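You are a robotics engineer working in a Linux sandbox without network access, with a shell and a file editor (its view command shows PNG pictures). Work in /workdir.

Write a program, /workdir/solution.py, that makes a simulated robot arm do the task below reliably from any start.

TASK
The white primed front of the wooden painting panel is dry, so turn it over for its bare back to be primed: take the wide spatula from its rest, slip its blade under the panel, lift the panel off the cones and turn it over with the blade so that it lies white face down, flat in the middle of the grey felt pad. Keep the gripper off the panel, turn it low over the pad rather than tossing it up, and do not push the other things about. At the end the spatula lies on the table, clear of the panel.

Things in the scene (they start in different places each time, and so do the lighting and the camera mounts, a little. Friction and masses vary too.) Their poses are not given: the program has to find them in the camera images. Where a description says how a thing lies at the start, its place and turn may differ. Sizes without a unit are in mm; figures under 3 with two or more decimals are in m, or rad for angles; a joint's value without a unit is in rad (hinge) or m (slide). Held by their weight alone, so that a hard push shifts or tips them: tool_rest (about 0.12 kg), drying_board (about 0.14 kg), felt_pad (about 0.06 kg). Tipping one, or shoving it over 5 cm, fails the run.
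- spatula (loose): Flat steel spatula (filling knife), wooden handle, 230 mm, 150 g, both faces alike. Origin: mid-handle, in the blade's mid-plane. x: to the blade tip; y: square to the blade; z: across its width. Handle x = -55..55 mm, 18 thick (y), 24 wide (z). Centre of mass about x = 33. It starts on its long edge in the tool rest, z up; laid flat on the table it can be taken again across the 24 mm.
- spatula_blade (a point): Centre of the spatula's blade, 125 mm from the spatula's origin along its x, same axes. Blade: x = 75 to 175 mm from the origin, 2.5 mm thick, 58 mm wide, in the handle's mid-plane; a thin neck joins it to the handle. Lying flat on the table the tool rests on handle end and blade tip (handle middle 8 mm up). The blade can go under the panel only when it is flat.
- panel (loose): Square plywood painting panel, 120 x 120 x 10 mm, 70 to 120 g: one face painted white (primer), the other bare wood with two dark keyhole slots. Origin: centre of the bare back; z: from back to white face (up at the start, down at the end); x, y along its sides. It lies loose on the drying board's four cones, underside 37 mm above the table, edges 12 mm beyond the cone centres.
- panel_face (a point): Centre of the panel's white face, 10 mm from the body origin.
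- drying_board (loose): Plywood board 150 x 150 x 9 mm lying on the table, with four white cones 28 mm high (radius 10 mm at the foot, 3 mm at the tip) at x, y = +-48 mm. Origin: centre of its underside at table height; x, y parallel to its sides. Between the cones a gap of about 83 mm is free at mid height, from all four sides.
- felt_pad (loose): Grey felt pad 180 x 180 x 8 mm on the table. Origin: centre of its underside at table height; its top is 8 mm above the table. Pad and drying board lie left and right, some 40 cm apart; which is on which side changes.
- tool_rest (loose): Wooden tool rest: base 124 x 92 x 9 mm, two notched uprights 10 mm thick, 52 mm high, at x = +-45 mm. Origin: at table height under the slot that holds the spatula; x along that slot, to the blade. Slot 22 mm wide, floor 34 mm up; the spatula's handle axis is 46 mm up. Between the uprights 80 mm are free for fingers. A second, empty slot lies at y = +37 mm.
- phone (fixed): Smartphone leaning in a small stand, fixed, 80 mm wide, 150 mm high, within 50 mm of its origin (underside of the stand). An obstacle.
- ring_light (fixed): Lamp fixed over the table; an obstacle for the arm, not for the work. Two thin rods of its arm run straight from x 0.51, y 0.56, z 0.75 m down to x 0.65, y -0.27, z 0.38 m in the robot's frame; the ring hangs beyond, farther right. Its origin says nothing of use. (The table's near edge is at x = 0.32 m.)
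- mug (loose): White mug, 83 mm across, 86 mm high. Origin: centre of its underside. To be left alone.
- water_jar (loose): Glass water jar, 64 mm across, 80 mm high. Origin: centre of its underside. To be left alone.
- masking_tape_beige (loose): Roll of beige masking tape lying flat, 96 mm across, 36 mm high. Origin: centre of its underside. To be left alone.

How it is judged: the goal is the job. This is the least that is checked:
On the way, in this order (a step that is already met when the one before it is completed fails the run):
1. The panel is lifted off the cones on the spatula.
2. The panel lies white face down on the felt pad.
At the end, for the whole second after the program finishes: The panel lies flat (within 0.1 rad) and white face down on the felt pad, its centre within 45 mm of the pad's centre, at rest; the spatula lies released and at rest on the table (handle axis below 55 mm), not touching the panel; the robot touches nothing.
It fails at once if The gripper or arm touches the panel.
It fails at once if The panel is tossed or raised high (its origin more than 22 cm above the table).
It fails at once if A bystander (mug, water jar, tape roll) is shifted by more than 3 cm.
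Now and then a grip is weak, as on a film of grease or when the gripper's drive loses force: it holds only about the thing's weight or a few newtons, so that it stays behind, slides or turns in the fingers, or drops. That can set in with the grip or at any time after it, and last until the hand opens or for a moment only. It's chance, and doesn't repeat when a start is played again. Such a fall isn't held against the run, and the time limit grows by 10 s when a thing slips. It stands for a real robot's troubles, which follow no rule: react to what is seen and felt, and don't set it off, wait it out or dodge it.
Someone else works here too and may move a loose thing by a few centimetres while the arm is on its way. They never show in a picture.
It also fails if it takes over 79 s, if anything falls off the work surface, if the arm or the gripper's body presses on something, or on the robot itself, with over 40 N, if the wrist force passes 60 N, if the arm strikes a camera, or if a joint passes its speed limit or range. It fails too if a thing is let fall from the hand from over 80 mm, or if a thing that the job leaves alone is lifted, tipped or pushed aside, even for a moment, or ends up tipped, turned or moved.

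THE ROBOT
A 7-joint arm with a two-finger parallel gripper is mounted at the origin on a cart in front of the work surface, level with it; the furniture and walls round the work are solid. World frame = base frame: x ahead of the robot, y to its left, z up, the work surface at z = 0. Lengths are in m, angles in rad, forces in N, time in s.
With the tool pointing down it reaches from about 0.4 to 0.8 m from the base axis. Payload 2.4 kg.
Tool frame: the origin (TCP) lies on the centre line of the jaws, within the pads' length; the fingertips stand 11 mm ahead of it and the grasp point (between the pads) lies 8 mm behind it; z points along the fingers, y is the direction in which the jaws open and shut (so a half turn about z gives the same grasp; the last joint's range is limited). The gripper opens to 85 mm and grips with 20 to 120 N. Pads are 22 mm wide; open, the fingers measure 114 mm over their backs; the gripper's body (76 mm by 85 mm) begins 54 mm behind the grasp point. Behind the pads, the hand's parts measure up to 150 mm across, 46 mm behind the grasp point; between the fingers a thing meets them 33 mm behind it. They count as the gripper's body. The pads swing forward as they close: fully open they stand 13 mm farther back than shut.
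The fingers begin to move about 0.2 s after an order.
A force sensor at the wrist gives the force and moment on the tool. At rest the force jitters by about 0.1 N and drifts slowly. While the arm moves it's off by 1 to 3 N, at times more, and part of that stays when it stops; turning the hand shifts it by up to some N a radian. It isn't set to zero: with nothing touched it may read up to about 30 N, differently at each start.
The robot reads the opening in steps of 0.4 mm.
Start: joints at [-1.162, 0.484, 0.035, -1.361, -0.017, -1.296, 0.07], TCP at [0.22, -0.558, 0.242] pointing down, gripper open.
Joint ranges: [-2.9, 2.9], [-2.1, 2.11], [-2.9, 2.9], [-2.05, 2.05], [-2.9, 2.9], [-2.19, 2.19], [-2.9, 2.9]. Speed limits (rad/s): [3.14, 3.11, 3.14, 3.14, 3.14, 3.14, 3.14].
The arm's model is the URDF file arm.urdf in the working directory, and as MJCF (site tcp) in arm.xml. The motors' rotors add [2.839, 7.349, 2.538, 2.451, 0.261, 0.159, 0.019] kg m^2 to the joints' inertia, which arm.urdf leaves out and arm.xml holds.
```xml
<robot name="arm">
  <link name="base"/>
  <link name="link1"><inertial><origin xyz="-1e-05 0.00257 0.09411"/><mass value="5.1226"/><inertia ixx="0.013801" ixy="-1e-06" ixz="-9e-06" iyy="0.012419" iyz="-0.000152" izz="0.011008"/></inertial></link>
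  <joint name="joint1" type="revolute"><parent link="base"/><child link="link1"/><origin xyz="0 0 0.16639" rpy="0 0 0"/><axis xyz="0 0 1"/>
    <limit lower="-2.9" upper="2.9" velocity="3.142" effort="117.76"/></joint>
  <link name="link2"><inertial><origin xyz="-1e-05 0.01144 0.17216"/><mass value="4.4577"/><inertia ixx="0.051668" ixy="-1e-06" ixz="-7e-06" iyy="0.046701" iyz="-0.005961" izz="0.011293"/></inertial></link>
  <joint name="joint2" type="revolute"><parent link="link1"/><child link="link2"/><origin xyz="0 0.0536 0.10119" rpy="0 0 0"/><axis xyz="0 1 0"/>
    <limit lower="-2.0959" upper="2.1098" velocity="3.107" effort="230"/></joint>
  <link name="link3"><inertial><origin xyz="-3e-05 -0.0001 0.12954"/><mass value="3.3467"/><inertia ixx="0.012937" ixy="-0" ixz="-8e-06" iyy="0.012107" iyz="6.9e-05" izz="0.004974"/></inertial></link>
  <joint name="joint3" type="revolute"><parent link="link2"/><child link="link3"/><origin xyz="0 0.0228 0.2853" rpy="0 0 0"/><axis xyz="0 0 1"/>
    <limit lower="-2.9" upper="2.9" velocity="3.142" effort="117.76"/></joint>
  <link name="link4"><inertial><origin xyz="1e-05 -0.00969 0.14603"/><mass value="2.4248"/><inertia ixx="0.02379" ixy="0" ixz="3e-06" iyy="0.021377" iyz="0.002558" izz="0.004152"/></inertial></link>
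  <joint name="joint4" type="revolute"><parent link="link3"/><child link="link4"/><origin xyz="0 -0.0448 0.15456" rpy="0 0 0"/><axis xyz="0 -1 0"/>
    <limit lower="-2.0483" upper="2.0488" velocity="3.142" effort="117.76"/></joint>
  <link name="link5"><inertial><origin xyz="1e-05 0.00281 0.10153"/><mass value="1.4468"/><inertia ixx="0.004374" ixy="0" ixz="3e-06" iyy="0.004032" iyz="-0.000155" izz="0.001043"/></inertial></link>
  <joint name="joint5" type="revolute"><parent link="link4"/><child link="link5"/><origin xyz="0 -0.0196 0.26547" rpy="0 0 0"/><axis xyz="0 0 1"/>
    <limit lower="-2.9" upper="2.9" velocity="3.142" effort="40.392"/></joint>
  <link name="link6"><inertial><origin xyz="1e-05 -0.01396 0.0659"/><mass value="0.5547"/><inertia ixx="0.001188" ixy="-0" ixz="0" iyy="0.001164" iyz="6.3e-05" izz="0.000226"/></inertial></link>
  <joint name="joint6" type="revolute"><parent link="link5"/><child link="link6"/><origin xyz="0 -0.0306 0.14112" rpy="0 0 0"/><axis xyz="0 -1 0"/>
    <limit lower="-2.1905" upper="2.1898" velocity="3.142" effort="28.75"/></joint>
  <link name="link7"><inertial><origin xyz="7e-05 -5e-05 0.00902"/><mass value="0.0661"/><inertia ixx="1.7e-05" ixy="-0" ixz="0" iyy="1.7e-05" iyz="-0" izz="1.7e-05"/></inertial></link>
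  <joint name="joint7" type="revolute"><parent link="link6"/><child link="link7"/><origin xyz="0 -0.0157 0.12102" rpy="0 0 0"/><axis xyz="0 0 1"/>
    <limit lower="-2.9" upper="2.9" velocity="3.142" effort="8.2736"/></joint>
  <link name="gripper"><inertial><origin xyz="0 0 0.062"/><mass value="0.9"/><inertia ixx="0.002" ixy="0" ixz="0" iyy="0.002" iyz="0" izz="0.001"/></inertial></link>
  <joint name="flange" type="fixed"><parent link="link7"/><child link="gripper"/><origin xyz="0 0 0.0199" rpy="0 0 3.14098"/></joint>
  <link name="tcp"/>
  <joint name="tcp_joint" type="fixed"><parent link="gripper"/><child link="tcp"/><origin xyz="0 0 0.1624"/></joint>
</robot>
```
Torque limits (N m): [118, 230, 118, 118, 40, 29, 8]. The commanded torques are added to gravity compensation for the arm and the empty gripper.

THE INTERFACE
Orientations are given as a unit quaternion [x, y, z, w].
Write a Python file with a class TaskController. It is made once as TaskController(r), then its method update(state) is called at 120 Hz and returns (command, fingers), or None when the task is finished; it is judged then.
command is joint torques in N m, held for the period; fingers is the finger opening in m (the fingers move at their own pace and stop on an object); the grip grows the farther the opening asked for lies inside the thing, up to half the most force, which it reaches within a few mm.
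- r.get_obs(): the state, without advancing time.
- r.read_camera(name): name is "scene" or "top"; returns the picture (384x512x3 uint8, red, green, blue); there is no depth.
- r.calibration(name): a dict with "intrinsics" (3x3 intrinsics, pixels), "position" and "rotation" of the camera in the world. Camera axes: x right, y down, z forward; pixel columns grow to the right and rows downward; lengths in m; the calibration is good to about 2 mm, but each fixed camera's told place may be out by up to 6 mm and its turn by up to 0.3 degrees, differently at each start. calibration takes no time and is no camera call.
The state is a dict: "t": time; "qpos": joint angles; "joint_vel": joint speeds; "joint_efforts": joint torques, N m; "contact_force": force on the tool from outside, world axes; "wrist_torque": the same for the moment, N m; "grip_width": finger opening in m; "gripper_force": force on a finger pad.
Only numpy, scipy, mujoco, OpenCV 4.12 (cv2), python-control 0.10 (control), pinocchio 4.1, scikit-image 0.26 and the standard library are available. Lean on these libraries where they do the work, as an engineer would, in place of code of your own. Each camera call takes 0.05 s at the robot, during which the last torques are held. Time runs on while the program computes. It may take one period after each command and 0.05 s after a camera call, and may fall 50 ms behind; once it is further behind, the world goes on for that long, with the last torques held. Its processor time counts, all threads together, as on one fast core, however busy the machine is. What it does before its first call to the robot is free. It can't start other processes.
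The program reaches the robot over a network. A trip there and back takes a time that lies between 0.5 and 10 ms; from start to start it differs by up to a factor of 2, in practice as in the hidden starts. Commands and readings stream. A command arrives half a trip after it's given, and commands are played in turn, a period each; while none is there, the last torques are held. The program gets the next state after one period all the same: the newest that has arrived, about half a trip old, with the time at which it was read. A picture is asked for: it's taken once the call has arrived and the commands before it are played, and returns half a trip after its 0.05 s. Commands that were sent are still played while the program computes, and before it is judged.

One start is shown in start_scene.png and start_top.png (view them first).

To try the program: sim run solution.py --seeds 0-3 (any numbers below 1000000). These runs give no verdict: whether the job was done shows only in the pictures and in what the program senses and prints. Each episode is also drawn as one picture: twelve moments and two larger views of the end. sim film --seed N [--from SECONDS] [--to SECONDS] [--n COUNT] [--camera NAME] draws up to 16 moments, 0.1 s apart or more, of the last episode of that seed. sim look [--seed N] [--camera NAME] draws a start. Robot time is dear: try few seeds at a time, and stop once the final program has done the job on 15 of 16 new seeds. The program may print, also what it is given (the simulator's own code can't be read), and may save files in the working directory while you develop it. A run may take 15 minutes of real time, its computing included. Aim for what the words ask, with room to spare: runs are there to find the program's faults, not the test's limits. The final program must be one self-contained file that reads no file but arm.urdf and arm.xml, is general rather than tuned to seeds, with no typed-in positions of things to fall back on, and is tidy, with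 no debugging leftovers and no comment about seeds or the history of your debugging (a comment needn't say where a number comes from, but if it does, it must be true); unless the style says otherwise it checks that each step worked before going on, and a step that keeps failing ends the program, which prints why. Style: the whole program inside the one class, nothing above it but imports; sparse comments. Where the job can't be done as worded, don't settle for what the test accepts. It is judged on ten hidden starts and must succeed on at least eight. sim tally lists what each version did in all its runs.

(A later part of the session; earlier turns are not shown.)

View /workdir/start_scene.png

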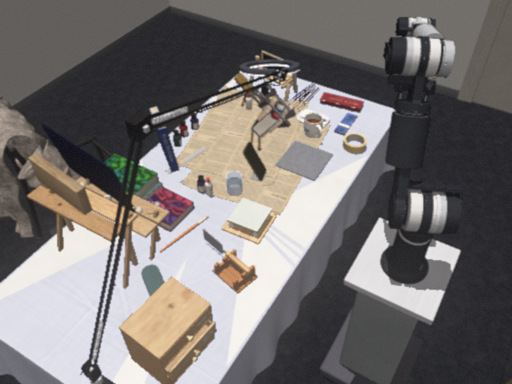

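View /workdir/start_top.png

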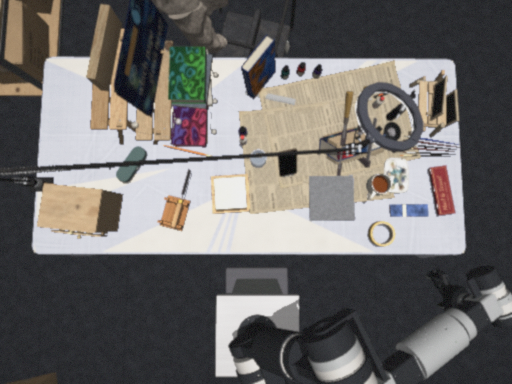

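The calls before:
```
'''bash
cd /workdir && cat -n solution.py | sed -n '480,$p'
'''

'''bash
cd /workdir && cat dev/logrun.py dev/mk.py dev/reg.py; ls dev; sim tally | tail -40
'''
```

```text
   480	        return plan
   481	
   482	    def table_room(self, spots):
   483	        """Free table round a spatula lying at each spot, fingers included, and where those would be."""
   484	        outline = np.array([(-.055, 0, 0, .012), (0, 0, 0, .02), (.029, 0, 0, .04), (.1, 0, 0, .03), (.15, 0, 0, .037)])
   485	        centres = (outline[:, :3] @ spots[:, :3, :3].transpose(0, 2, 1) + spots[:, None, :3, 3]) * [1, 1, 0]
   486	        to_rim = np.minimum(centres[..., 0] - 0.32, 0.68 - centres[..., 0]) - outline[:, 3]
   487	        return np.minimum(self.gaps(centres, outline[:, 3], self.obstacles(("spatula",))), to_rim).min(1), centres[:, 2]
   488	
   489	    def lies_free(self):
   490	        spatula = self.things["spatula"]
   491	        return spatula[2, 3] < 0.01 and spatula[2, 2] > 0.99 and self.table_room(spatula[None])[0][0] > -0.004
   492	
   493	    def free_spots(self):
   494	        """For each heading the roomiest place between pad and board to lay the spatula, leaving out poor ones."""
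   495	        sides = [self.things[name][1, 3] for name in ("pad", "stack", "board") if name in self.things]
   496	        grid = np.array(list(itertools.product(np.arange(0.38, 0.64, 0.015), np.arange(min(sides), max(sides), 0.015),
   497	                                               np.arange(-12, 12) * np.pi / 12)))
   498	        spots = self.pose(grid * [1, 1, 0], grid[:, 2])
   499	        gap, hand = self.table_room(spots)
   500	        worth = np.minimum(gap, 0.05) + 0.01 * gap - 0.3 * np.maximum(0.45 - np.hypot(*hand[:, :2].T), 0)
   501	        worth = (worth - 0.3 * np.maximum(hand[:, 0] - 0.52, 0)).reshape(-1, 24)
   502	        best = worth.argmax(0) * 24 + np.arange(24)
   503	        return spots[best[worth.max(0) > worth.max() - 0.015]]
   504	
   505	    def scoop_paths(self):
   506	        """Spatula paths through each gap between the cones: hover, five poses sliding in, lift.
   507	
   508	        The blade may enter askew; it passes the middle of the gap and ends square under the panel.
   509	        """
   510	        done = np.array([0, 0, 0.25, 0.5, 0.75, 1, 1])
   511	        steps = self.pose(np.c_[-0.215 + 0.139 * done, 0 * done, [self.HOVER_Z, *[self.SLIP_Z] * 5, self.CARRY_Z]])
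   512	        return np.array([self.things["stack"] @ self.pose(yaw=side * np.pi / 2)
   513	                         @ self.pose([-0.048, 0, 0], skew * (1 - done ** 2)) @ steps
   514	                         for side in range(4) for skew in self.SKEWS])
   515	
   516	    def plan_scoop(self, grip):
   517	        bonus = np.tile(-0.1 * np.abs(self.SKEWS), 4)
   518	        return self.choose(self.scoop_paths() @ grip, bonus, ("stack", "spatula"), grip)
   519	
   520	    def tip_path(self, heading, steep, nearer, phase):
   521	        """Spatula poses that stand the panel on its far edge (phase 0 to 4), push it over (to 6) and go back (to 8)."""
   522	        pitch = np.array([0, 0.18, 0.32, 0.6, steep, steep, steep, 0.7 * steep, 0])
   523	        reach = np.array([0.028, 0.028, 0.028, 0.028, 0.06, 0.075, 0.09, 0.04, 0.028])
   524	        lean = np.array([*pitch[:5], (steep + 1.85) / 2, 1.85, 0.95, 0])
   525	        keys = np.c_[-reach * np.cos(lean), reach * np.sin(lean), pitch]
   526	        keys[[0, 8], 1], keys[1, 1] = self.CARRY_Z - self.PAD_TOP + 0.00125, 0.015
   527	        ahead, z, pitch = PchipInterpolator(np.arange(9), keys)(phase).T
   528	        aside = 0 if self.load is None else -self.load[1, 3]
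   529	        edge = self.pose(self.things["pad"][:3, 3] - [nearer, 0, 0], heading) @ self.pose([-0.061, aside, self.PAD_TOP])
   530	        return edge @ self.pose(np.c_[ahead, 0 * z, z], 0, pitch) @ self.pose([-0.175, 0, -0.00125])
   531	
   532	    def plan_tip(self, grip, start):
   533	        """Tip square to the pad, steeply and on its centre, giving up a little of each where room is short."""
   534	        styles = (1.15, 0), (0.92, 0), (1.15, 0.012)
   535	        turn, steep, nearer = np.array([(k * np.pi / 12, *style) for k in range(24) for style in styles]).T
   536	        choices = np.c_[turn + self.yaw(self.things["pad"]), steep, nearer]
   537	        paths = np.array([self.tip_path(*choice, [0, 1, 2.6, 3.3, 4, 6, 7.4]) for choice in choices])
   538	        bonus = 0.06 * (steep - 1.15) - 1.2 * nearer - 0.018 * np.abs(np.sin(2 * turn))
   539	        plan = self.choose(paths @ grip, bonus, ("pad", "spatula", "panel"), grip, start)
   540	        return {**plan, "choice": choices[plan["index"]]}
   541	
   542	    def rate_grip(self, grip):
   543	        """How well the rest of the job would go with this grip."""
   544	        if "stack" not in self.things:
   545	            return self.plan_tip(grip, self.q)["worth"]
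   546	        scoop = self.plan_scoop(grip)
   547	        tip = self.plan_tip(grip, scoop["q"][-1])
   548	        carry = self.route(scoop["q"][-1], tip["q"][0], grip, True, ("stack", "spatula"))
   549	        return scoop["worth"] + tip["worth"] + 2 * min(carry["room"], 0.015)
   550	
   551	    def route(self, start, goal, grip, laden, skip=()):
   552	        """Bend the straight joint move to the goal just enough to clear everything; a load is kept level."""
   553	        s = np.linspace(0, 1, 21)
   554	        obstacles = self.obstacles(skip)
   555	        first, last = self.margin(np.array([start, goal]), obstacles, grip, laden) - 0.002
   556	        gain = 0.06 * min(np.abs(goal - start)[:6].max(), 1.5)
   557	        wanted = np.minimum(np.minimum(first + gain * s, last + gain * (1 - s)), 0.018 if laden else 0.035)
   558	        waves = np.sin(np.pi * np.outer(s, [1, 2]))
   559	        bend = np.zeros((2, 7))
   560	        for trials in self.bends:
   561	            bends = bend + trials
   562	            Q = start + np.outer(s, goal - start) + waves @ bends
   563	            hands = self.frames(Q.reshape(-1, 7))[:, 7]
   564	            if laden:
   565	                blade = hands @ np.linalg.inv(grip)
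   566	                blade = self.pose(blade[:, :3, 3] * [1, 1, 0] + [0, 0, self.CARRY_Z], self.yaw(blade))
   567	                q, reached = self.solve((blade @ grip)[:, None], Q.reshape(-1, 7), 5)
   568	                Q, room = q.reshape(Q.shape), np.where(reached, 1.0, -1.0).reshape(len(Q), -1)
   569	            else:
   570	                heights = hands[:, 2, 3].reshape(len(Q), -1)
   571	                room = heights - heights[0, [0, -1]].min() + 0.06
   572	            room = np.minimum(room, self.margin(Q, obstacles, grip, laden))
   573	            lack, overlap = np.maximum(wanted - room, 0), np.maximum(np.minimum(wanted, 0.01) - room, 0)
   574	            best = np.argmin(lack.max(1) + lack.mean(1) + 3 * overlap.max(1) + 0.012 * np.linalg.norm(bends, axis=(1, 2)))
   575	            bend = bends[best]
   576	            if lack[best].max() < 0.003:
   577	                break
   578	        return {"room": room[best].min() - min(first, last, 0), "q": Q[best]}
   579	
   580	    # ---- Kinematics
   581	
   582	    @staticmethod
   583	    def pose(position=(0, 0, 0), yaw=0.0, pitch=0.0, roll=0.0):
   584	        position = np.asarray(position, float)
   585	        angles = np.stack(np.broadcast_arrays(yaw, pitch, roll, position[..., 0])[:3], -1).astype(float)
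   586	        T = np.tile(np.eye(4), angles.shape[:-1] + (1, 1))
   587	        T[..., :3, :3] = Rotation.from_euler("ZYX", angles).as_matrix()
   588	        T[..., :3, 3] = position
   589	        return T
   590	
   591	    @staticmethod
   592	    def yaw(T):
   593	        return np.arctan2(T[..., 1, 0], T[..., 0, 0])
   594	
   595	    @staticmethod
   596	    def apart(A, B):
   597	        return np.linalg.norm((A - B)[:3, 3]) + 0.05 * np.linalg.norm((A - B)[:3, 0])
   598	
   599	    def raised(self, T, height):
   600	        return self.pose([0, 0, height]) @ T
   601	
   602	    def lying(self, T):
   603	        return self.pose([*T[:2, 3], self.FLAT_Z], self.yaw(T))
   604	
   605	    def frames(self, q):
   606	        T = np.zeros((len(q), 8, 4, 4))
   607	        q = q[..., None, None]
   608	        T[:, :7, :3, :3] = np.eye(3) + np.sin(q) * self.skew + (1 - np.cos(q)) * (self.skew @ self.skew)
   609	        T[:, :7, :3, 3], T[:, :7, 3, 3], T[:, 7] = self.model.body_pos[1:8], 1, self.flange
   610	        for i in range(1, 8):
   611	            T[:, i] = T[:, i - 1] @ T[:, i]
   612	        return T
   613	
   614	    def hand(self):
   615	        return self.frames(self.q[None])[0, 7]
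   616	
   617	    def guess(self, goals, elbow):
   618	        wrist = goals[:, :3, 3] - 0.3 * goals[:, :3, 2]
   619	        q = np.array([0, 0.6, 0, -1.7, 0, -0.9, 0]) + np.outer(elbow, [-0.6, 0, 1, 0, -1, 0, 0])
   620	        q[:, 0] += np.arctan2(wrist[:, 1], wrist[:, 0])
   621	        q[:, 1] += 0.4 * np.abs(elbow)
   622	        R = self.frames(q)[:, 7, :3, :3].transpose(0, 2, 1) @ goals[:, :3, :3]
   623	        q[:, 6] = np.arctan2(R[:, 1, 0] - R[:, 0, 1], R[:, 0, 0] + R[:, 1, 1])
   624	        return q
   625	
   626	    def solve(self, goals, q, first=12):
   627	        """Damped least squares for many hand paths at once; joint 3 stays put and so fixes the elbow."""
   628	        q, free, Q, reached = q.copy(), [0, 1, 3, 4, 5, 6], [], True
   629	        for k in range(goals.shape[1]):
   630	            for _ in range(6 if k else first):
   631	                T = self.frames(q)
   632	                axes = np.einsum("njab,jb->nja", T[:, :7, :3, :3], self.model.jnt_axis)
   633	                J = np.concatenate([np.cross(axes, T[:, 7:, :3, 3] - T[:, :7, :3, 3]), 0.3 * axes], 2)[:, free]
   634	                R = goals[:, k, :3, :3] @ T[:, 7, :3, :3].transpose(0, 2, 1)
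   635	                turn = 0.5 * (R - R.transpose(0, 2, 1))[:, [2, 0, 1], [1, 2, 0]]
   636	                error = np.c_[goals[:, k, :3, 3] - T[:, 7, :3, 3], 0.3 * turn]
   637	                if np.abs(error).max() < 1e-5:
   638	                    break
   639	                step = np.linalg.solve(J @ J.transpose(0, 2, 1) + 5e-5 * np.eye(6), J @ error[..., None])[..., 0]
   640	                q[:, free] += step / np.maximum(1, 2 * np.abs(step).max(1, keepdims=True))
   641	            reached &= (np.abs(error).max(1) < 5e-4) & (np.trace(R, axis1=1, axis2=2) > 2)
   642	            Q.append(q.copy())
   643	        return np.stack(Q, 1), reached
   644	
   645	    def trace(self, path):
   646	        Q, reached = self.solve(path[None], self.q[None])
   647	        if not reached[0] or (np.abs(Q) > self.limit - 0.01).any():
   648	            raise self.Setback("a move is out of reach")
   649	        return Q[0]
   650	
   651	    # ---- Motion
   652	
   653	    def servo(self, speed=0.0, accel=0.0):
   654	        """Computed torque with friction feed-forward and an integral; also logs the wrench in tool axes."""
   655	        R = self.hand()[:3, :3]
   656	        self.wrenches = self.wrenches[-47:] + [np.r_[self.state["contact_force"] @ R, self.state["wrist_torque"] @ R]]
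   657	        error = self.q - self.state["qpos"]
   658	        self.data.qpos[:], self.data.qvel[:] = self.state["qpos"], speed
   659	        self.data.qacc[:] = accel + 400 * error + 36 * (speed - self.state["joint_vel"])
   660	        mujoco.mj_inverse(self.model, self.data)
   661	        lead = speed + 0.012 * accel
   662	        friction = 0.85 * self.DRY_FRICTION * np.tanh((lead + 2 * error) / 0.008) + self.VISCOUS_FRICTION * lead
   663	        most = np.array([4, 6, 4, 4, 2, 2, 0.5])
   664	        self.integral = np.clip(self.integral + [4000, 7000, 3000, 3000, 400, 300, 30] * error * self.dt, -most, most)
   665	        ceiling = np.array([100, 150, 100, 90, 35, 25, 7])
   666	        return np.clip(self.data.qfrc_inverse + friction + self.integral, -ceiling, ceiling)
   667	
   668	    def wait(self, seconds):
   669	        """Hold still. The last torque is halved, so that friction holds the arm while the program computes."""
   670	        end = self.state["t"] + seconds
   671	        while self.state["t"] < end:
   672	            yield self.servo()
   673	        yield 0.5 * self.servo()
   674	
   675	    def follow(self, Q, seconds, most=10, moment=np.inf, laden=False):
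   676	        """Run along a joint path with a minimum-jerk time law; stop at a sudden force or a failing grip."""
   677	        path = CubicSpline(np.linspace(0, 1, len(Q)), np.vstack([self.q, Q[1:]]))
   678	        t = np.linspace(0, 1, 41)
   679	        curve = CubicSpline(t, path(t ** 3 * (10 - 15 * t + 6 * t * t)), bc_type="clamped")
   680	        seconds = max(seconds, np.abs(curve(t, 1) / [1.3, 1.3, 1.5, 1.5, 1.8, 1.8, 2.0]).max(),
   681	                      np.sqrt(np.abs(curve(t, 2) / [3, 3, 4, 4, 6, 6, 8]).max()))
   682	        yield from self.wait(0.03)
   683	        usual, s, pace, slip = np.mean(self.wrenches[-4:], 0), 0, 1, None
   684	        while s < 1 and pace > 0:
   685	            s = min(s + pace * self.dt / seconds, 1)
   686	            self.q = curve(s)
   687	            speed, accel = curve(s, 1) / seconds, curve(min(s + 0.012 / seconds, 1), 2) / seconds ** 2
   688	            yield self.servo(pace * speed, -5 * speed if slip else accel)
   689	            change = np.mean(self.wrenches[-2:], 0) - usual
   690	            usual += change * self.dt / 0.2
   691	            held_back = np.abs(self.q - self.state["qpos"])[:4].max() > 0.012
   692	            if held_back or np.linalg.norm(change[:3]) > most or np.linalg.norm(change[3:]) > moment:
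   693	                self.q = np.array(self.state["qpos"])
   694	                raise self.Setback("the robot ran into something")
   695	            slip = slip or self.grip_trouble(laden)
   696	            pace -= 5 * self.dt if slip else 0
   697	        if slip:
   698	            raise slip
   699	        yield from self.wait(0.05)
   700	
   701	    def line(self, goal, seconds, **guards):
   702	        start, s = self.hand(), np.linspace(0, 1, 9)[:, None]
   703	        turn = Rotation.from_matrix(goal[:3, :3] @ start[:3, :3].T).as_rotvec()
   704	        path = start + s[..., None] * (goal - start)
   705	        path[:, :3, :3] = Rotation.from_rotvec(s * turn).as_matrix() @ start[:3, :3]
   706	        yield from self.follow(self.trace(path), seconds, **guards)
   707	
   708	    def travel(self, goal, laden=False):
   709	        Q = self.feasible(self.route(self.q, goal, self.grip, laden))["q"]
   710	        hands = self.frames(Q)[:, 7]
   711	        length = np.linalg.norm(np.diff(hands[:, :3, 3], axis=0), axis=1).sum()
   712	        if laden:
   713	            seconds = 0.6 + max(length / 0.18, np.ptp(np.unwrap(self.yaw(hands))) / 1.1)
   714	        else:
   715	            seconds = 0.4 + length / (0.55 if self.grip is None else 0.3)
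   716	        yield from self.follow(Q, seconds, most=15, laden=laden)
   717	
   718	    # ---- Vision
   719	
   720	    def make_shapes(self):
   721	        """Each thing as convex parts: corners, the log colour step into the part at its outline, and its colour.
< truncated lines 243-253 >
...le = top.mean(0)
   733	            probes = np.vstack([middle + k * (p - middle) for k in rings for p in (top, (top + np.roll(top, 1, 0)) / 2)])
   734	            return {"corners": corners, "step": step, "colour": colour, "probes": probes, "floor": floor}
   735	
   736	        def box(x0, x1, y0, y1, z0, z1):
   737	            return [(x, y, z) for z in (z0, z1) for x, y in ((x0, y0), (x1, y0), (x1, y1), (x0, y1))]
   738	
   739	        def drum(radius, z0, z1):
   740	            return [(radius * np.cos(a), radius * np.sin(a), z) for z in (z0, z1) for a in np.arange(12) * np.pi / 6]
   741	
   742	        board = part(box(-75, 75, -75, 75, 0, 9), None, wood, (0.88,))
   743	        handle = part(box(-55, 55, -11, 11, -7.5, 7.5), None, ((.2, .42, -.3), (.13, .14, .9)), (0.7,))
   744	        blade = part(box(75, 175, -29, 29, -1, 1), None, ((0, 0, -.4), (.1, .12, 1.2)), (0.7,), 0.25)
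   745	        return {
   746	            "pad": [part(box(-90, 90, -90, 90, 0, 8), (-1, 0, 0), grey, (0.5, 0.85))],
   747	            "stack": [board, part(box(-60, 60, -60, 60, 46, 47), (0, 0, 1), white)],
   748	            "board": [board],
   749	            "panel": [part(box(-60, 60, -60, 60, 9, 10), (0, 0, 1), ((0, 0, -.1), (.12, .14, .7)))],
   750	            "turned": [part(box(-60, 60, -60, 60, 0, 10), (1.5, 0, -1.5), wood)],
   751	            "rest": [part(box(-62, 62, -27.5, 64.5, -46, -37), (1, 0, -1), orange),
   752	                     part(box(-55, 55, -8, 8, -11, 11), None, wood), part(box(75, 175, -1, 1, -29, 29))],
   753	            "racked": [handle, blade],
   754	            "spatula": [handle, {**handle, "step": (1.5, 0, -1.5)}, blade],
   755	            "phone": [part([(-37, -36, 16), (37, -36, 137), (37, 36, 137), (-37, 36, 16)], (0, -1, 0),
   756	                           ((0, 0, -2.2), (.3, .3, .8)))],
   757	            "mug": [part(drum(41, 0, 86)), part(drum(34, 74, 75), (1, -1, 0), ((.6, .6, -1), (.25, .35, .7)))],
   758	            "jar": [part(drum(32, 0, 80), (-1, 0, 1), ((-.07, -.06, -.35), (.07, .08, .3)))],
   759	            "tape": [part(drum(48, 0, 36), None, wood, (0.9,)), part(drum(37, 35, 36), (-1, 0, 1))]}
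   760	
   761	    def look(self):
   762	        yield from self.wait(0.08)
   763	        self.views = []
   764	        for name in ("top", "scene"):
   765	            self.views.append(self.make_view(name, self.r.read_camera(name)))
   766	            yield from self.wait(0.02)
   767	
   768	    def make_view(self, name, image):
   769	        calibration = self.r.calibration(name)
   770	        log = np.log(image.astype(np.float32) + 12)
   771	        red, green, blue = cv2.split(log)
   772	        blurred = [(cv2.GaussianBlur(log, (0, 0), sigma), 1.25 * sigma + 0.75) for sigma in (1.3, 0.6)]
   773	        view = {"name": name, "position": np.array(calibration["position"]),
   774	                "matrix": calibration["intrinsics"] @ Rotation.from_quat(calibration["rotation"]).as_matrix().T,
   775	                "colour": cv2.merge([red - green, green - blue, green - np.percentile(green[::4, ::4], 97)]),
   776	                "slopes": [[cv2.Sobel(b, -1, dx, 1 - dx, ksize=1, scale=scale) for dx in (1, 0)] for b, scale in blurred],
   777	                "open": np.ones(image.shape[:2], np.float32)}
   778	        centres, radii = self.spheres(self.q[None])
   779	        radii = radii * calibration["intrinsics"][0, 0] / np.linalg.norm(centres[0] - view["position"], axis=1)
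   780	        for x, y, radius in zip(*np.vstack(self.pixels(view, np.eye(4)[None], centres[0])), radii):
   781	            cv2.circle(view["open"], (round(x), round(y)), round(radius + 1), 0, -1)
   782	        rods = np.vstack(self.pixels(view, np.eye(4)[None], self.LAMP_RODS)).T
   783	        cv2.polylines(view["open"], [np.int32(rods.round())], False, 0, 10)
   784	        return view
   785	
   786	    def views_at(self, z):
   787	        """The views for seeking the spatula at this height, without the wooden things that stand higher."""
   788	        views = [{**view, "open": view["open"].copy()} for view in self.views]
   789	        for view, name in itertools.product(views, ("stack", "board", "turned", "rest")):
   790	            if name in self.things and z < (0.012 if name == "turned" else 0.035):
   791	                for part in self.shapes[name][:2]:
   792	                    corners = np.vstack(self.pixels(view, self.things[name][None], part["corners"])).T
   793	                    cv2.fillConvexPoly(view["open"], cv2.convexHull(np.int32(corners.round()).copy()), 0)
   794	        return views
   795	
   796	    def pixels(self, view, poses, points):
   797	        M = poses[:, :3].copy()
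   798	        M[:, :, 3] -= view["position"] + self.camera_shift[view["name"]]
   799	        u = np.float32(view["matrix"] @ M).reshape(-1, 4) @ np.float32(np.c_[points, np.ones(len(points))].T)
   800	        return u[0::3] / u[2::3], u[1::3] / u[2::3]
   801	
   802	    def outline(self, view, T, corners, spacing):
   803	        picture = np.vstack(self.pixels(view, T[None], corners)).T.copy()
   804	        hull = corners[cv2.convexHull(picture, returnPoints=False)[:, 0]]
   805	        edges = np.roll(hull, -1, 0) - hull
   806	        lengths = np.linalg.norm(edges, axis=1)
   807	        counts = (lengths / spacing + 0.3).astype(int)
   808	        along = np.concatenate([(np.arange(n) + 0.5) / n for n in counts])
   809	        edge = np.repeat(np.arange(len(hull)), counts)
   810	        return hull[edge] + along[:, None] * edges[edge], (edges / lengths[:, None])[edge]
   811	
   812	    def edge_score(self, name, poses, views, fine=True):
   813	        """Mean contrast across the thing's outline, per pose; what the arm hides counts as middling."""
   814	        scores = []
   815	        for view, part in itertools.product(views, self.shapes[name]):
   816	            points, tangents = self.outline(view, poses[len(poses) // 2], part["corners"], 0.007 if fine else 0.016)
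   817	            x, y = self.pixels(view, poses, points)
   818	            x1, y1 = self.pixels(view, poses, points + 0.004 * tangents)
   819	            length = np.hypot(x1 - x, y1 - y) + 1e-6
   820	            gx, gy = (cv2.remap(g, x, y, cv2.INTER_LINEAR) for g in view["slopes"][fine])
   821	            slope = gx * ((y - y1) / length)[..., None] + gy * ((x1 - x) / length)[..., None]
   822	            step = slope @ np.float32(part["step"]) if part["step"] else np.sqrt(slope ** 2 @ np.float32([.5] * 3))
   823	            contrast = np.maximum(step / (np.abs(step) + 0.2), part["floor"])
   824	            scores.append(0.3 + (contrast - 0.3) * cv2.remap(view["open"], x, y, cv2.INTER_LINEAR))
   825	        return np.hstack(scores).mean(1)
   826	
   827	    def colour_score(self, name, poses, views):
   828	        scores = []
   829	        for view, part in itertools.product(views, self.shapes[name]):
   830	            if part["colour"]:
   831	                x, y = self.pixels(view, poses, part["probes"])
   832	                mean, spread = np.float32(part["colour"])
   833	                off = ((cv2.remap(view["colour"], x, y, cv2.INTER_LINEAR) - mean) / spread) ** 2 @ np.float32([.5] * 3)
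   834	                scores.append(0.5 + ((np.exp(-off) - 0.5) * cv2.remap(view["open"], x, y, cv2.INTER_LINEAR)).mean(1))
   835	        return np.mean(scores, 0)
   836	
   837	    def match(self, name, T, shifts, turn, views, keep=250):
   838	        """The best pose among level shifts and turns of T, and its score from 0 to 1."""
   839	        best = -np.inf, None
   840	        for angle in np.linspace(-turn, turn, 2 * round(turn / 0.1) + 1):
   841	            poses = np.tile(self.pose(T[:3, 3], angle) @ self.pose(-T[:3, 3]) @ T, (len(shifts), 1, 1))
   842	            poses[:, :2, 3] += shifts
   843	            colour = self.colour_score(name, poses, views)
   844	            likely = np.argsort(-colour)[:keep]
   845	            score = self.edge_score(name, poses[likely], views, False) + 0.5 * colour[likely]
   846	            if score.max() > best[0]:
   847	                best = score.max(), poses[likely[score.argmax()]]
   848	        return self.refine(name, best[1], views)
   849	
   850	    def refine(self, name, T, views, steps=(0.003, 0.0015, 0.0007)):
   851	        grid = np.array(list(itertools.product(range(-2, 3), repeat=3)))
   852	        for step in steps:
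   853	            poses = self.pose(T[:3, 3] + grid * [step, step, 0], grid[:, 2] * step * 8) @ self.pose(-T[:3, 3]) @ T
   854	            score = self.edge_score(name, poses, views)
   855	            T = poses[score.argmax()]
   856	        return T, (2 * score.max() + self.colour_score(name, T[None], views)[0]) / 3
   857	
   858	    def search(self, name, T, turn, views):
   859	        table = np.array(list(itertools.product(np.arange(0.34, 0.78, 0.008), np.arange(-0.58, 0.58, 0.008))))
   860	        colour = self.colour_score(name, self.pose(np.c_[table, np.zeros(len(table))]) @ T, views)
   861	        return self.match(name, T, table[np.argsort(-colour)[:1000]], turn, views)
   862	
   863	    def match_near(self, name, T, turn=0.3, span=0.056):
   864	        """Like match, but the thing is taken to have moved only if that fits clearly better."""
   865	        views = self.views_at(T[2, 3]) if name == "spatula" else self.views
   866	        steps = np.arange(-span, span + 1e-6, 0.007)
   867	        moved = self.match(name, T, np.array(list(itertools.product(steps, steps))), turn, views)
   868	        stayed = self.refine(name, T, views, (0.002, 0.001))
   869	        return moved if moved[1] > stayed[1] + 0.012 else stayed
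   870	
   871	    def track(self, name, turn=0.3):
   872	        found, score = self.match_near(name, self.things[name], turn)
   873	        if score < 0.36:
   874	            raise self.Setback(f"lost sight of the {name}")
   875	        self.things[name] = found
   876	        return found
   877	
   878	    def track_all(self):
   879	        """Follow whatever is in plain view and may have been moved."""
   880	        for name in ("pad", "stack", "board", "mug", "jar", "tape"):
   881	            if name in self.things:
   882	                found, score = self.match_near(name, self.things[name], 0.2 * (name in ("pad", "stack", "board")))
   883	                if score > 0.52:
   884	                    self.things[name] = found
   885	
   886	    def align_cameras(self):
   887	        """Split the cameras' disagreement on where things lie between the two."""
   888	        steps = np.arange(-16, 17) * 0.0015
   889	        shifts = np.array(list(itertools.product(steps, steps, [0])))
   890	        score = sum(self.edge_score(name, self.pose(shifts) @ self.things[name], self.views[1:])
   891	                    for name in ("pad", "stack", "rest"))
   892	        shift = shifts[score.argmax()]
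   893	        self.camera_shift = {"top": 0.4 * shift, "scene": -0.6 * shift}
   894	        self.things = {name: self.pose(0.4 * shift) @ T for name, T in self.things.items()}
   895	
   896	    def see_spatula(self):
   897	        if not self.in_rest:
   898	            return self.track("spatula", 0.4)
   899	        found, score = self.refine("racked", self.track("rest") @ self.on_edge, self.views, (0.0015, 0.0007))
   900	        if score < 0.38:
   901	            raise self.Setback("the spatula is not seen in its rest")
   902	        self.things["spatula"] = found
   903	        return found
   904	
   905	    def see_turned(self):
   906	        self.track_all()
   907	        self.things.pop("turned", None)
   908	        found, score = self.match_near("turned", self.raised(self.things["pad"], self.PAD_TOP), 0.8)
   909	        if score > 0.5:
   910	            self.things["turned"] = found
   911	        return score > 0.5
   912	
   913	    def find_spatula(self):
   914	        """Try each way in which a fallen spatula can lie: flat, propped up, on edge, or still in its rest."""
   915	        last = self.things["spatula"]
   916	        rest, _ = self.match_near("rest", self.things["rest"])
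   917	        racked, racked_score = self.refine("racked", rest @ self.on_edge, self.views, (0.002, 0.001))
   918	        best = racked_score + 0.02, racked
   919	        steps = np.arange(-20, 21) * 0.008
   920	        shifts = np.array(list(itertools.product(steps, steps)))
   921	        lies = {0: [(self.FLAT_Z, 0), (0.0165, 0), (0.022, -0.24), (0.04, 0.22), (0.046, 0), (0.055, 0)],
   922	                np.pi / 2: [(0.019, -0.13), (0.027, -0.13), (0.05, 0), (0.05, 0.15)]}
   923	        for roll, options in lies.items():
   924	            for z, pitch in options:
   925	                yield from self.wait(0.01)
   926	                start = self.pose([*last[:2, 3], z], self.yaw(last), pitch, roll)
   927	                if z in (options[0][0], options[-2][0]):
   928	                    rough, _ = self.match("spatula", start, shifts, 1.6, self.views_at(z)[:1], 400)
   929	                start = self.pose([*rough[:2, 3], z], self.yaw(rough), pitch, roll)
   930	                found, score = self.match_near("spatula", start, 0.1, 0.021)
   931	                score += 0.015 * (z == self.FLAT_Z)
   932	                if score > best[0]:
   933	                    best = score, found
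   934	        if best[0] < 0.42:
   935	            raise self.Setback("cannot find the spatula")
   936	        self.in_rest = best[1] is racked
   937	        self.things["spatula"] = best[1]
   938	        if self.in_rest:
   939	            self.things["rest"] = rest
   940	
   941	    def measure_grip(self):
   942	        """See whether the spatula has turned in the fingers, and if so take note of how it sits now."""
   943	        turns = np.arange(-24, 25) * 0.05
   944	        slides = np.array(list(itertools.product(np.arange(-2, 3) * 0.005, np.arange(-3, 4) * 0.003, (0, 0.007))))
   945	        held, scores = np.linalg.inv(self.grip), []
   946	        for turn in turns:
   947	            scores.append(self.edge_score("spatula", self.hand() @ self.pose(slides, 0, turn) @ held, self.views))
   948	        scores = np.array(scores)
   949	        turn, slide = np.unravel_index(scores.argmax(), scores.shape)
   950	        if scores.max() > scores[23:26].max() + 0.04:
   951	            self.grip = np.linalg.inv(self.pose(slides[slide] * [1, 0, 1], 0, turns[turn]) @ held)
   952	            self.fit_for_work = False
   953	
   954	    def measure_load(self):
   955	        found, score = self.match_near("panel", self.spatula() @ self.load, 0.1, 0.021)
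   956	        if score < 0.33:
   957	            raise self.Setback("the panel is not seen on the blade")
   958	        if score > 0.5:
   959	            self.load = np.linalg.inv(self.spatula()) @ found
```

```text
import sys,time,pickle,inspect,numpy as np
sys.path.insert(0,'/workdir')
import importlib.util
sp=importlib.util.spec_from_file_location('sol','/workdir/solution.py');sol=importlib.util.module_from_spec(sp);sp.loader.exec_module(sol)
np.set_printoptions(precision=3,suppress=True,linewidth=200)
B=sol.TaskController
class TaskController(B):
    def __init__(s,r):
        s.log=[];s.shots=[];s.ev=[];s.id=time.time_ns()//1000%10**9
        super().__init__(r);print('log',s.id)
    def where(s):
        g=s.job;n=[]
        while g is not None and hasattr(g,'gi_code'): n.append(g.gi_code.co_name);g=g.gi_yieldfrom
        return '/'.join(n[1:])
    def say(s,*a): print('%.1f'%s.state['t'],*a)
    def update(s,st):
        try: o=super().update(st)
        except Exception:
            import traceback;traceback.print_exc(file=sys.stdout);o=None
        s.log.append((st,s.q.copy(),s.integral.copy(),s.where(),s.fingers))
        if o is None or (st['t']>78.5 and not hasattr(s,'dumped') and not setattr(s,'dumped',1)): pickle.dump(dict(log=s.log,shots=s.shots,ev=s.ev,cal={n:s.r.calibration(n) for n in('top','scene')}),open('/workdir/data/r_%d.pkl'%s.id,'wb'))
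        return o
    def make_view(s,n,im):
        s.shots.append((s.state['t'],n,im,s.q.copy(),dict(s.camera_shift),s.grip));return super().make_view(n,im)
    def xy(s,T): return np.r_[T[:3,3]*1000,s.yaw(T)*57.3,-np.arcsin(T[2,0])*57.3].round(1)
    def track(s,name,*a,**k):
        old=s.things[name];r=super().track(name,*a,**k);m=s.apart(old,r)
        if m>.012 or s.sc<.46: s.say('track',name,s.xy(r),'moved %.1f'%(1000*m),'%.2f'%s.sc)
        return r
    def track_all(s):
        old=dict(s.things);super().track_all()
        for n in old:
            if np.linalg.norm((old[n]-s.things[n])[:3,3])>.013: s.say('MOVED',n,s.xy(old[n]),s.xy(s.things[n]))
    def refine(s,name,*a,**k):
        r=super().refine(name,*a,**k);s.ev.append((len(s.shots),name,r[0],r[1],dict(s.camera_shift)));return r
    def feasible(s,r):
        if r['room']<.012: s.say('tight',sys._getframe(1).f_code.co_name,r.get('index'),'room %.3f'%r['room'],r['q'][0].round(2))
        return super().feasible(r)
    def measure_grip(s):
        g=s.grip;r=super().measure_grip()
        if g is not s.grip: s.say('TURNED IN HAND',s.xy(np.linalg.inv(s.grip)@g))
        return r
    def measure_load(s):
        r=super().measure_load();s.say('load',s.xy(s.load),'%.2f'%s.sc);return r
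    def weigh(s):
        r=yield from super().weigh()
        if hasattr(s,'w0'): s.say('weight %.3f'%(r-s.w0));del s.w0
        else: s.w0=r
        return r
    def recover(s):
        s.say('RECOVER');yield from super().recover();s.say('recovered',{n:s.xy(T) for n,T in s.things.items() if n in('spatula','panel','stack','turned')},s.in_rest)
    def check_result(s):
        yield from super().check_result()
        if s.finished:
            h=s.heading;d=(s.things['turned']-s.things['pad'])[:2,3]*1e3;s.say('landed ahead %.0f aside %.0f'%(d@[np.cos(h[0]),np.sin(h[0])],d@[-np.sin(h[0]),np.cos(h[0])]),'head %.0f steep %.3f'%(h[0]*57.3,h[1]),'mingrip %.0f'%min([l[0]['gripper_force'] for l in s.log if l[3].split('/')[0] in('scoop','turn_over')]))
    def tip_path(s,h,st,n,p):
        s.heading=h,st+n;return super().tip_path(h,st,n,p)
    def match_near(s,*a,**k):
        r=super().match_near(*a,**k);s.sc=r[1];return r
    def see_turned(s):
        r=super().see_turned()
        if s.sc<.58: s.say('turned score %.2f'%s.sc)
        return r
    def see_spatula(s):
        r=super().see_spatula()
        if s.in_rest and s.ev[-1][3]<.5: s.say('racked score %.2f'%s.ev[-1][3])
        return r
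    def plan_scoop(s,g):
        r=super().plan_scoop(g)
        if r['index']%5 and s.grip is not None: s.say('skew',r['index'])
        return r
import sys
# name, step prefix, nth entry of that prefix, delay, extra opening, duration
s=open('/workdir/dev/logrun.py').read()
name,pre,nth,delay,extra,dur=sys.argv[1:7]
s+=f'''
Base=TaskController
class TaskController(Base):
    n=0;was=False;t0=None;w=None
    def update(s,st):
        o=super().update(st)
        now=s.log[-1][3].startswith({pre!r})
        if now and not s.was:
            s.n+=1
            if s.n=={nth}: s.t0=st['t']+{delay}
        s.was=now
        if o is not None and s.t0 is not None and s.t0<st['t']<s.t0+{dur}:
            if s.w is None: s.w=st['grip_width'];s.say('INJECT',s.log[-1][3],s.xy(s.hand()))
            return o[0],max(o[1],s.w+{extra})
        return o
'''
open(f'/workdir/dev/inj_{name}.py','w').write(s)
from shots import *
import glob,itertools
class C(TC):
    def wait(s,x): return iter(())
    def look(s): return iter(())
def setv(c,r,k):
    c.views=[]
    for _,n,im,q,sh,grip in r['shots'][k:k+2]: c.q=q;c.grip=grip;c.views.append(c.make_view(n,im))
def runs():
  for f in sorted(glob.glob('/workdir/data/r_*.pkl'),key=os.path.getmtime)[2:]:
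    r=pickle.load(open(f,'rb'));c=C(RR(r));setv(c,r,0);list(c.survey());L=r['log'];t=np.array([l[0]['t'] for l in L])
    yield f[-13:-4],r,c,[(k,L[min(np.searchsorted(t,r['shots'][k][0])+1,len(L)-1)][3].split('/')[0],r['shots'][k][0]) for k in range(0,len(r['shots'])-1,2)]
def table(c,name):
    turns=np.arange(-24,25)*.05
    slides=np.array(list(itertools.product(np.arange(-2,3)*.005,np.arange(-3,4)*.003,(0,.007))));held=np.linalg.inv(c.grip)
    return np.array([c.edge_score(name,c.hand()@c.pose(slides,0,t)@held,c.views).max() for t in turns])
if __name__=='__main__':
  if sys.argv[1]=='grip':
    out=[]
    for id,r,c,looks in runs():
        for k,w,t in looks:
            if r['shots'][k][5] is None or w not in('scoop','lay_down'): continue
            setv(c,r,k)
            if abs(c.spatula()[2,0])>.1 or c.spatula()[2,3]<.04: continue
            up=abs(c.grip[2,1])>.5
            S=table(c,'racked' if up else 'spatula');nom=S[23:26].max();far=np.r_[S[:21],S[28:]].max()
            out.append((up,nom,far,S.max()-nom,nom-S[[18,19,29,30]].max()))
            if S.max()-nom>.015: print(id,w,'%.1f'%t,up,'nom %.2f best %.2f at %.2f'%(nom,S.max(),(S.argmax()-24)*.05))
    out=np.array(out,float)
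    for u in(0,1): o=out[out[:,0]==u];print(u,len(o));print(np.percentile(o[:,1:],[0,10,50,90,100],axis=0).T)
  else:
    rng=np.random.default_rng(0);E=[]
    for id,r,c,looks in runs():
        for k,w,t in looks:
            ev=[e for e in r['ev'] if e[0]==k+2 and e[1] in('spatula','handle') and e[2][2,3]<.01]
            if not ev or w not in('take','recover','check_result') or (w=='take' and r['shots'][k][3][0]<-1.1): continue
            setv(c,r,k);c.track_all();T=max(ev,key=lambda e:e[3])[2];T=c.lying(T);c.in_rest=False
            if w=='check_result': c.things['board']=c.things.pop('stack',c.things.get('board'));c.see_turned()
            if w=='recover':
                L=[l for l in r['log'] if l[0]['t']<t and l[0]['grip_width']<.03 and l[0]['grip_width']>.012];g=[s[5] for s in r['shots'] if s[0]<t and s[5] is not None]
                c.things['spatula']=c.lying(c.frames(L[-1][1][None])[0,7]@np.linalg.inv(g[-1])) if g else c.things['rest']
                t0=time.time()
                try: list(c.take_stock());print(id,'%.1f'%t,'stock',xy(c,c.things['spatula']),'z %.3f roll %.0f'%(c.things['spatula'][2,3],abs(c.things['spatula'][2,1])),'was',xy(c,T),[n for n in c.things if n in('stack','panel','turned')],c.in_rest,'%.1fs'%(time.time()-t0))
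                except Exception as e: print(id,t,repr(e))
                continue
            for _ in range(2):
                F,sc=c.match_near('spatula',c.pose([*rng.uniform(-.03,.03,2),0])@T@c.pose(yaw=rng.uniform(-.25,.25)),.4);d=np.linalg.inv(T)@F;E.append((d[0,3],d[1,3],c.yaw(d),sc))
                if c.apart(F,T)>.012: print(id,w,'%.1f'%t,xy(c,d),'%.2f'%sc)
    print(len(E));print(np.percentile(E,[0,5,50,95,100],axis=0).T)
ana.py
ana2.py
ana3.py
common.py
flipsim.py
fric.py
g.txt
geo.py
grab.py
inj_A.py
inj_B.py
inj_C.py
inj_D.py
inj_E.py
inj_F.py
inj_G.py
inj_H.py
inj_I.py
kin.py
kin2.py
logrun.py
mk.py
off8.txt
offline.py
offplan.py
plot.py
poses.pkl
reach.py
reg.py
shots.py
tri.py
vis.py
versions 1-5: 33 runs
version 6, dev/inj_B.py: 1 runs, on seeds 9; peak wrist force 16 N, highest fall 19 mm, largest shift of a thing to be left alone 0 mm
version 7, dev/inj_C.py: 1 runs, on seeds 10; peak wrist force 17 N, highest fall 37 mm, largest shift of a thing to be left alone 2 mm
version 8, dev/inj_D.py: 1 runs, on seeds 11; peak wrist force 20 N, highest fall 23 mm, largest shift of a thing to be left alone 4 mm
version 9, dev/logrun.py: 6 runs, on seeds 14-19; peak wrist force 24 N, highest fall 27 mm, largest shift of a thing to be left alone 11 mm
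version 10, dev/inj_A.py: 1 runs, on seeds 8; peak wrist force 17 N, highest fall 35 mm, largest shift of a thing to be left alone 0 mm
version 11, dev/inj_E.py: 1 runs, on seeds 11; peak wrist force 17 N, highest fall 112 mm, largest shift of a thing to be left alone 5 mm
version 12, dev/inj_F.py: 1 runs, on seeds 12; peak wrist force 18 N, highest fall 20 mm, largest shift of a thing to be left alone 1 mm
version 13, dev/inj_G.py: 1 runs, on seeds 12; peak wrist force 15 N, highest fall 40 mm, largest shift of a thing to be left alone 2 mm
version 14, dev/inj_H.py: 1 runs, on seeds 13; peak wrist force 19 N, highest fall 122 mm, largest shift of a thing to be left alone 0 mm
version 15, dev/inj_I.py: 1 runs, on seeds 20; peak wrist force 56 N, highest fall 20 mm, largest shift of a thing to be left alone 4 mm
version 16, dev/inj_I.py: 1 runs, on seeds 20; peak wrist force 29 N, highest fall 17 mm, largest shift of a thing to be left alone 4 mm
version 17, dev/logrun.py: 6 runs, on seeds 21-26; peak wrist force 22 N, highest fall 27 mm, largest shift of a thing to be left alone 4 mm
The program as it stands hasn't run.
```

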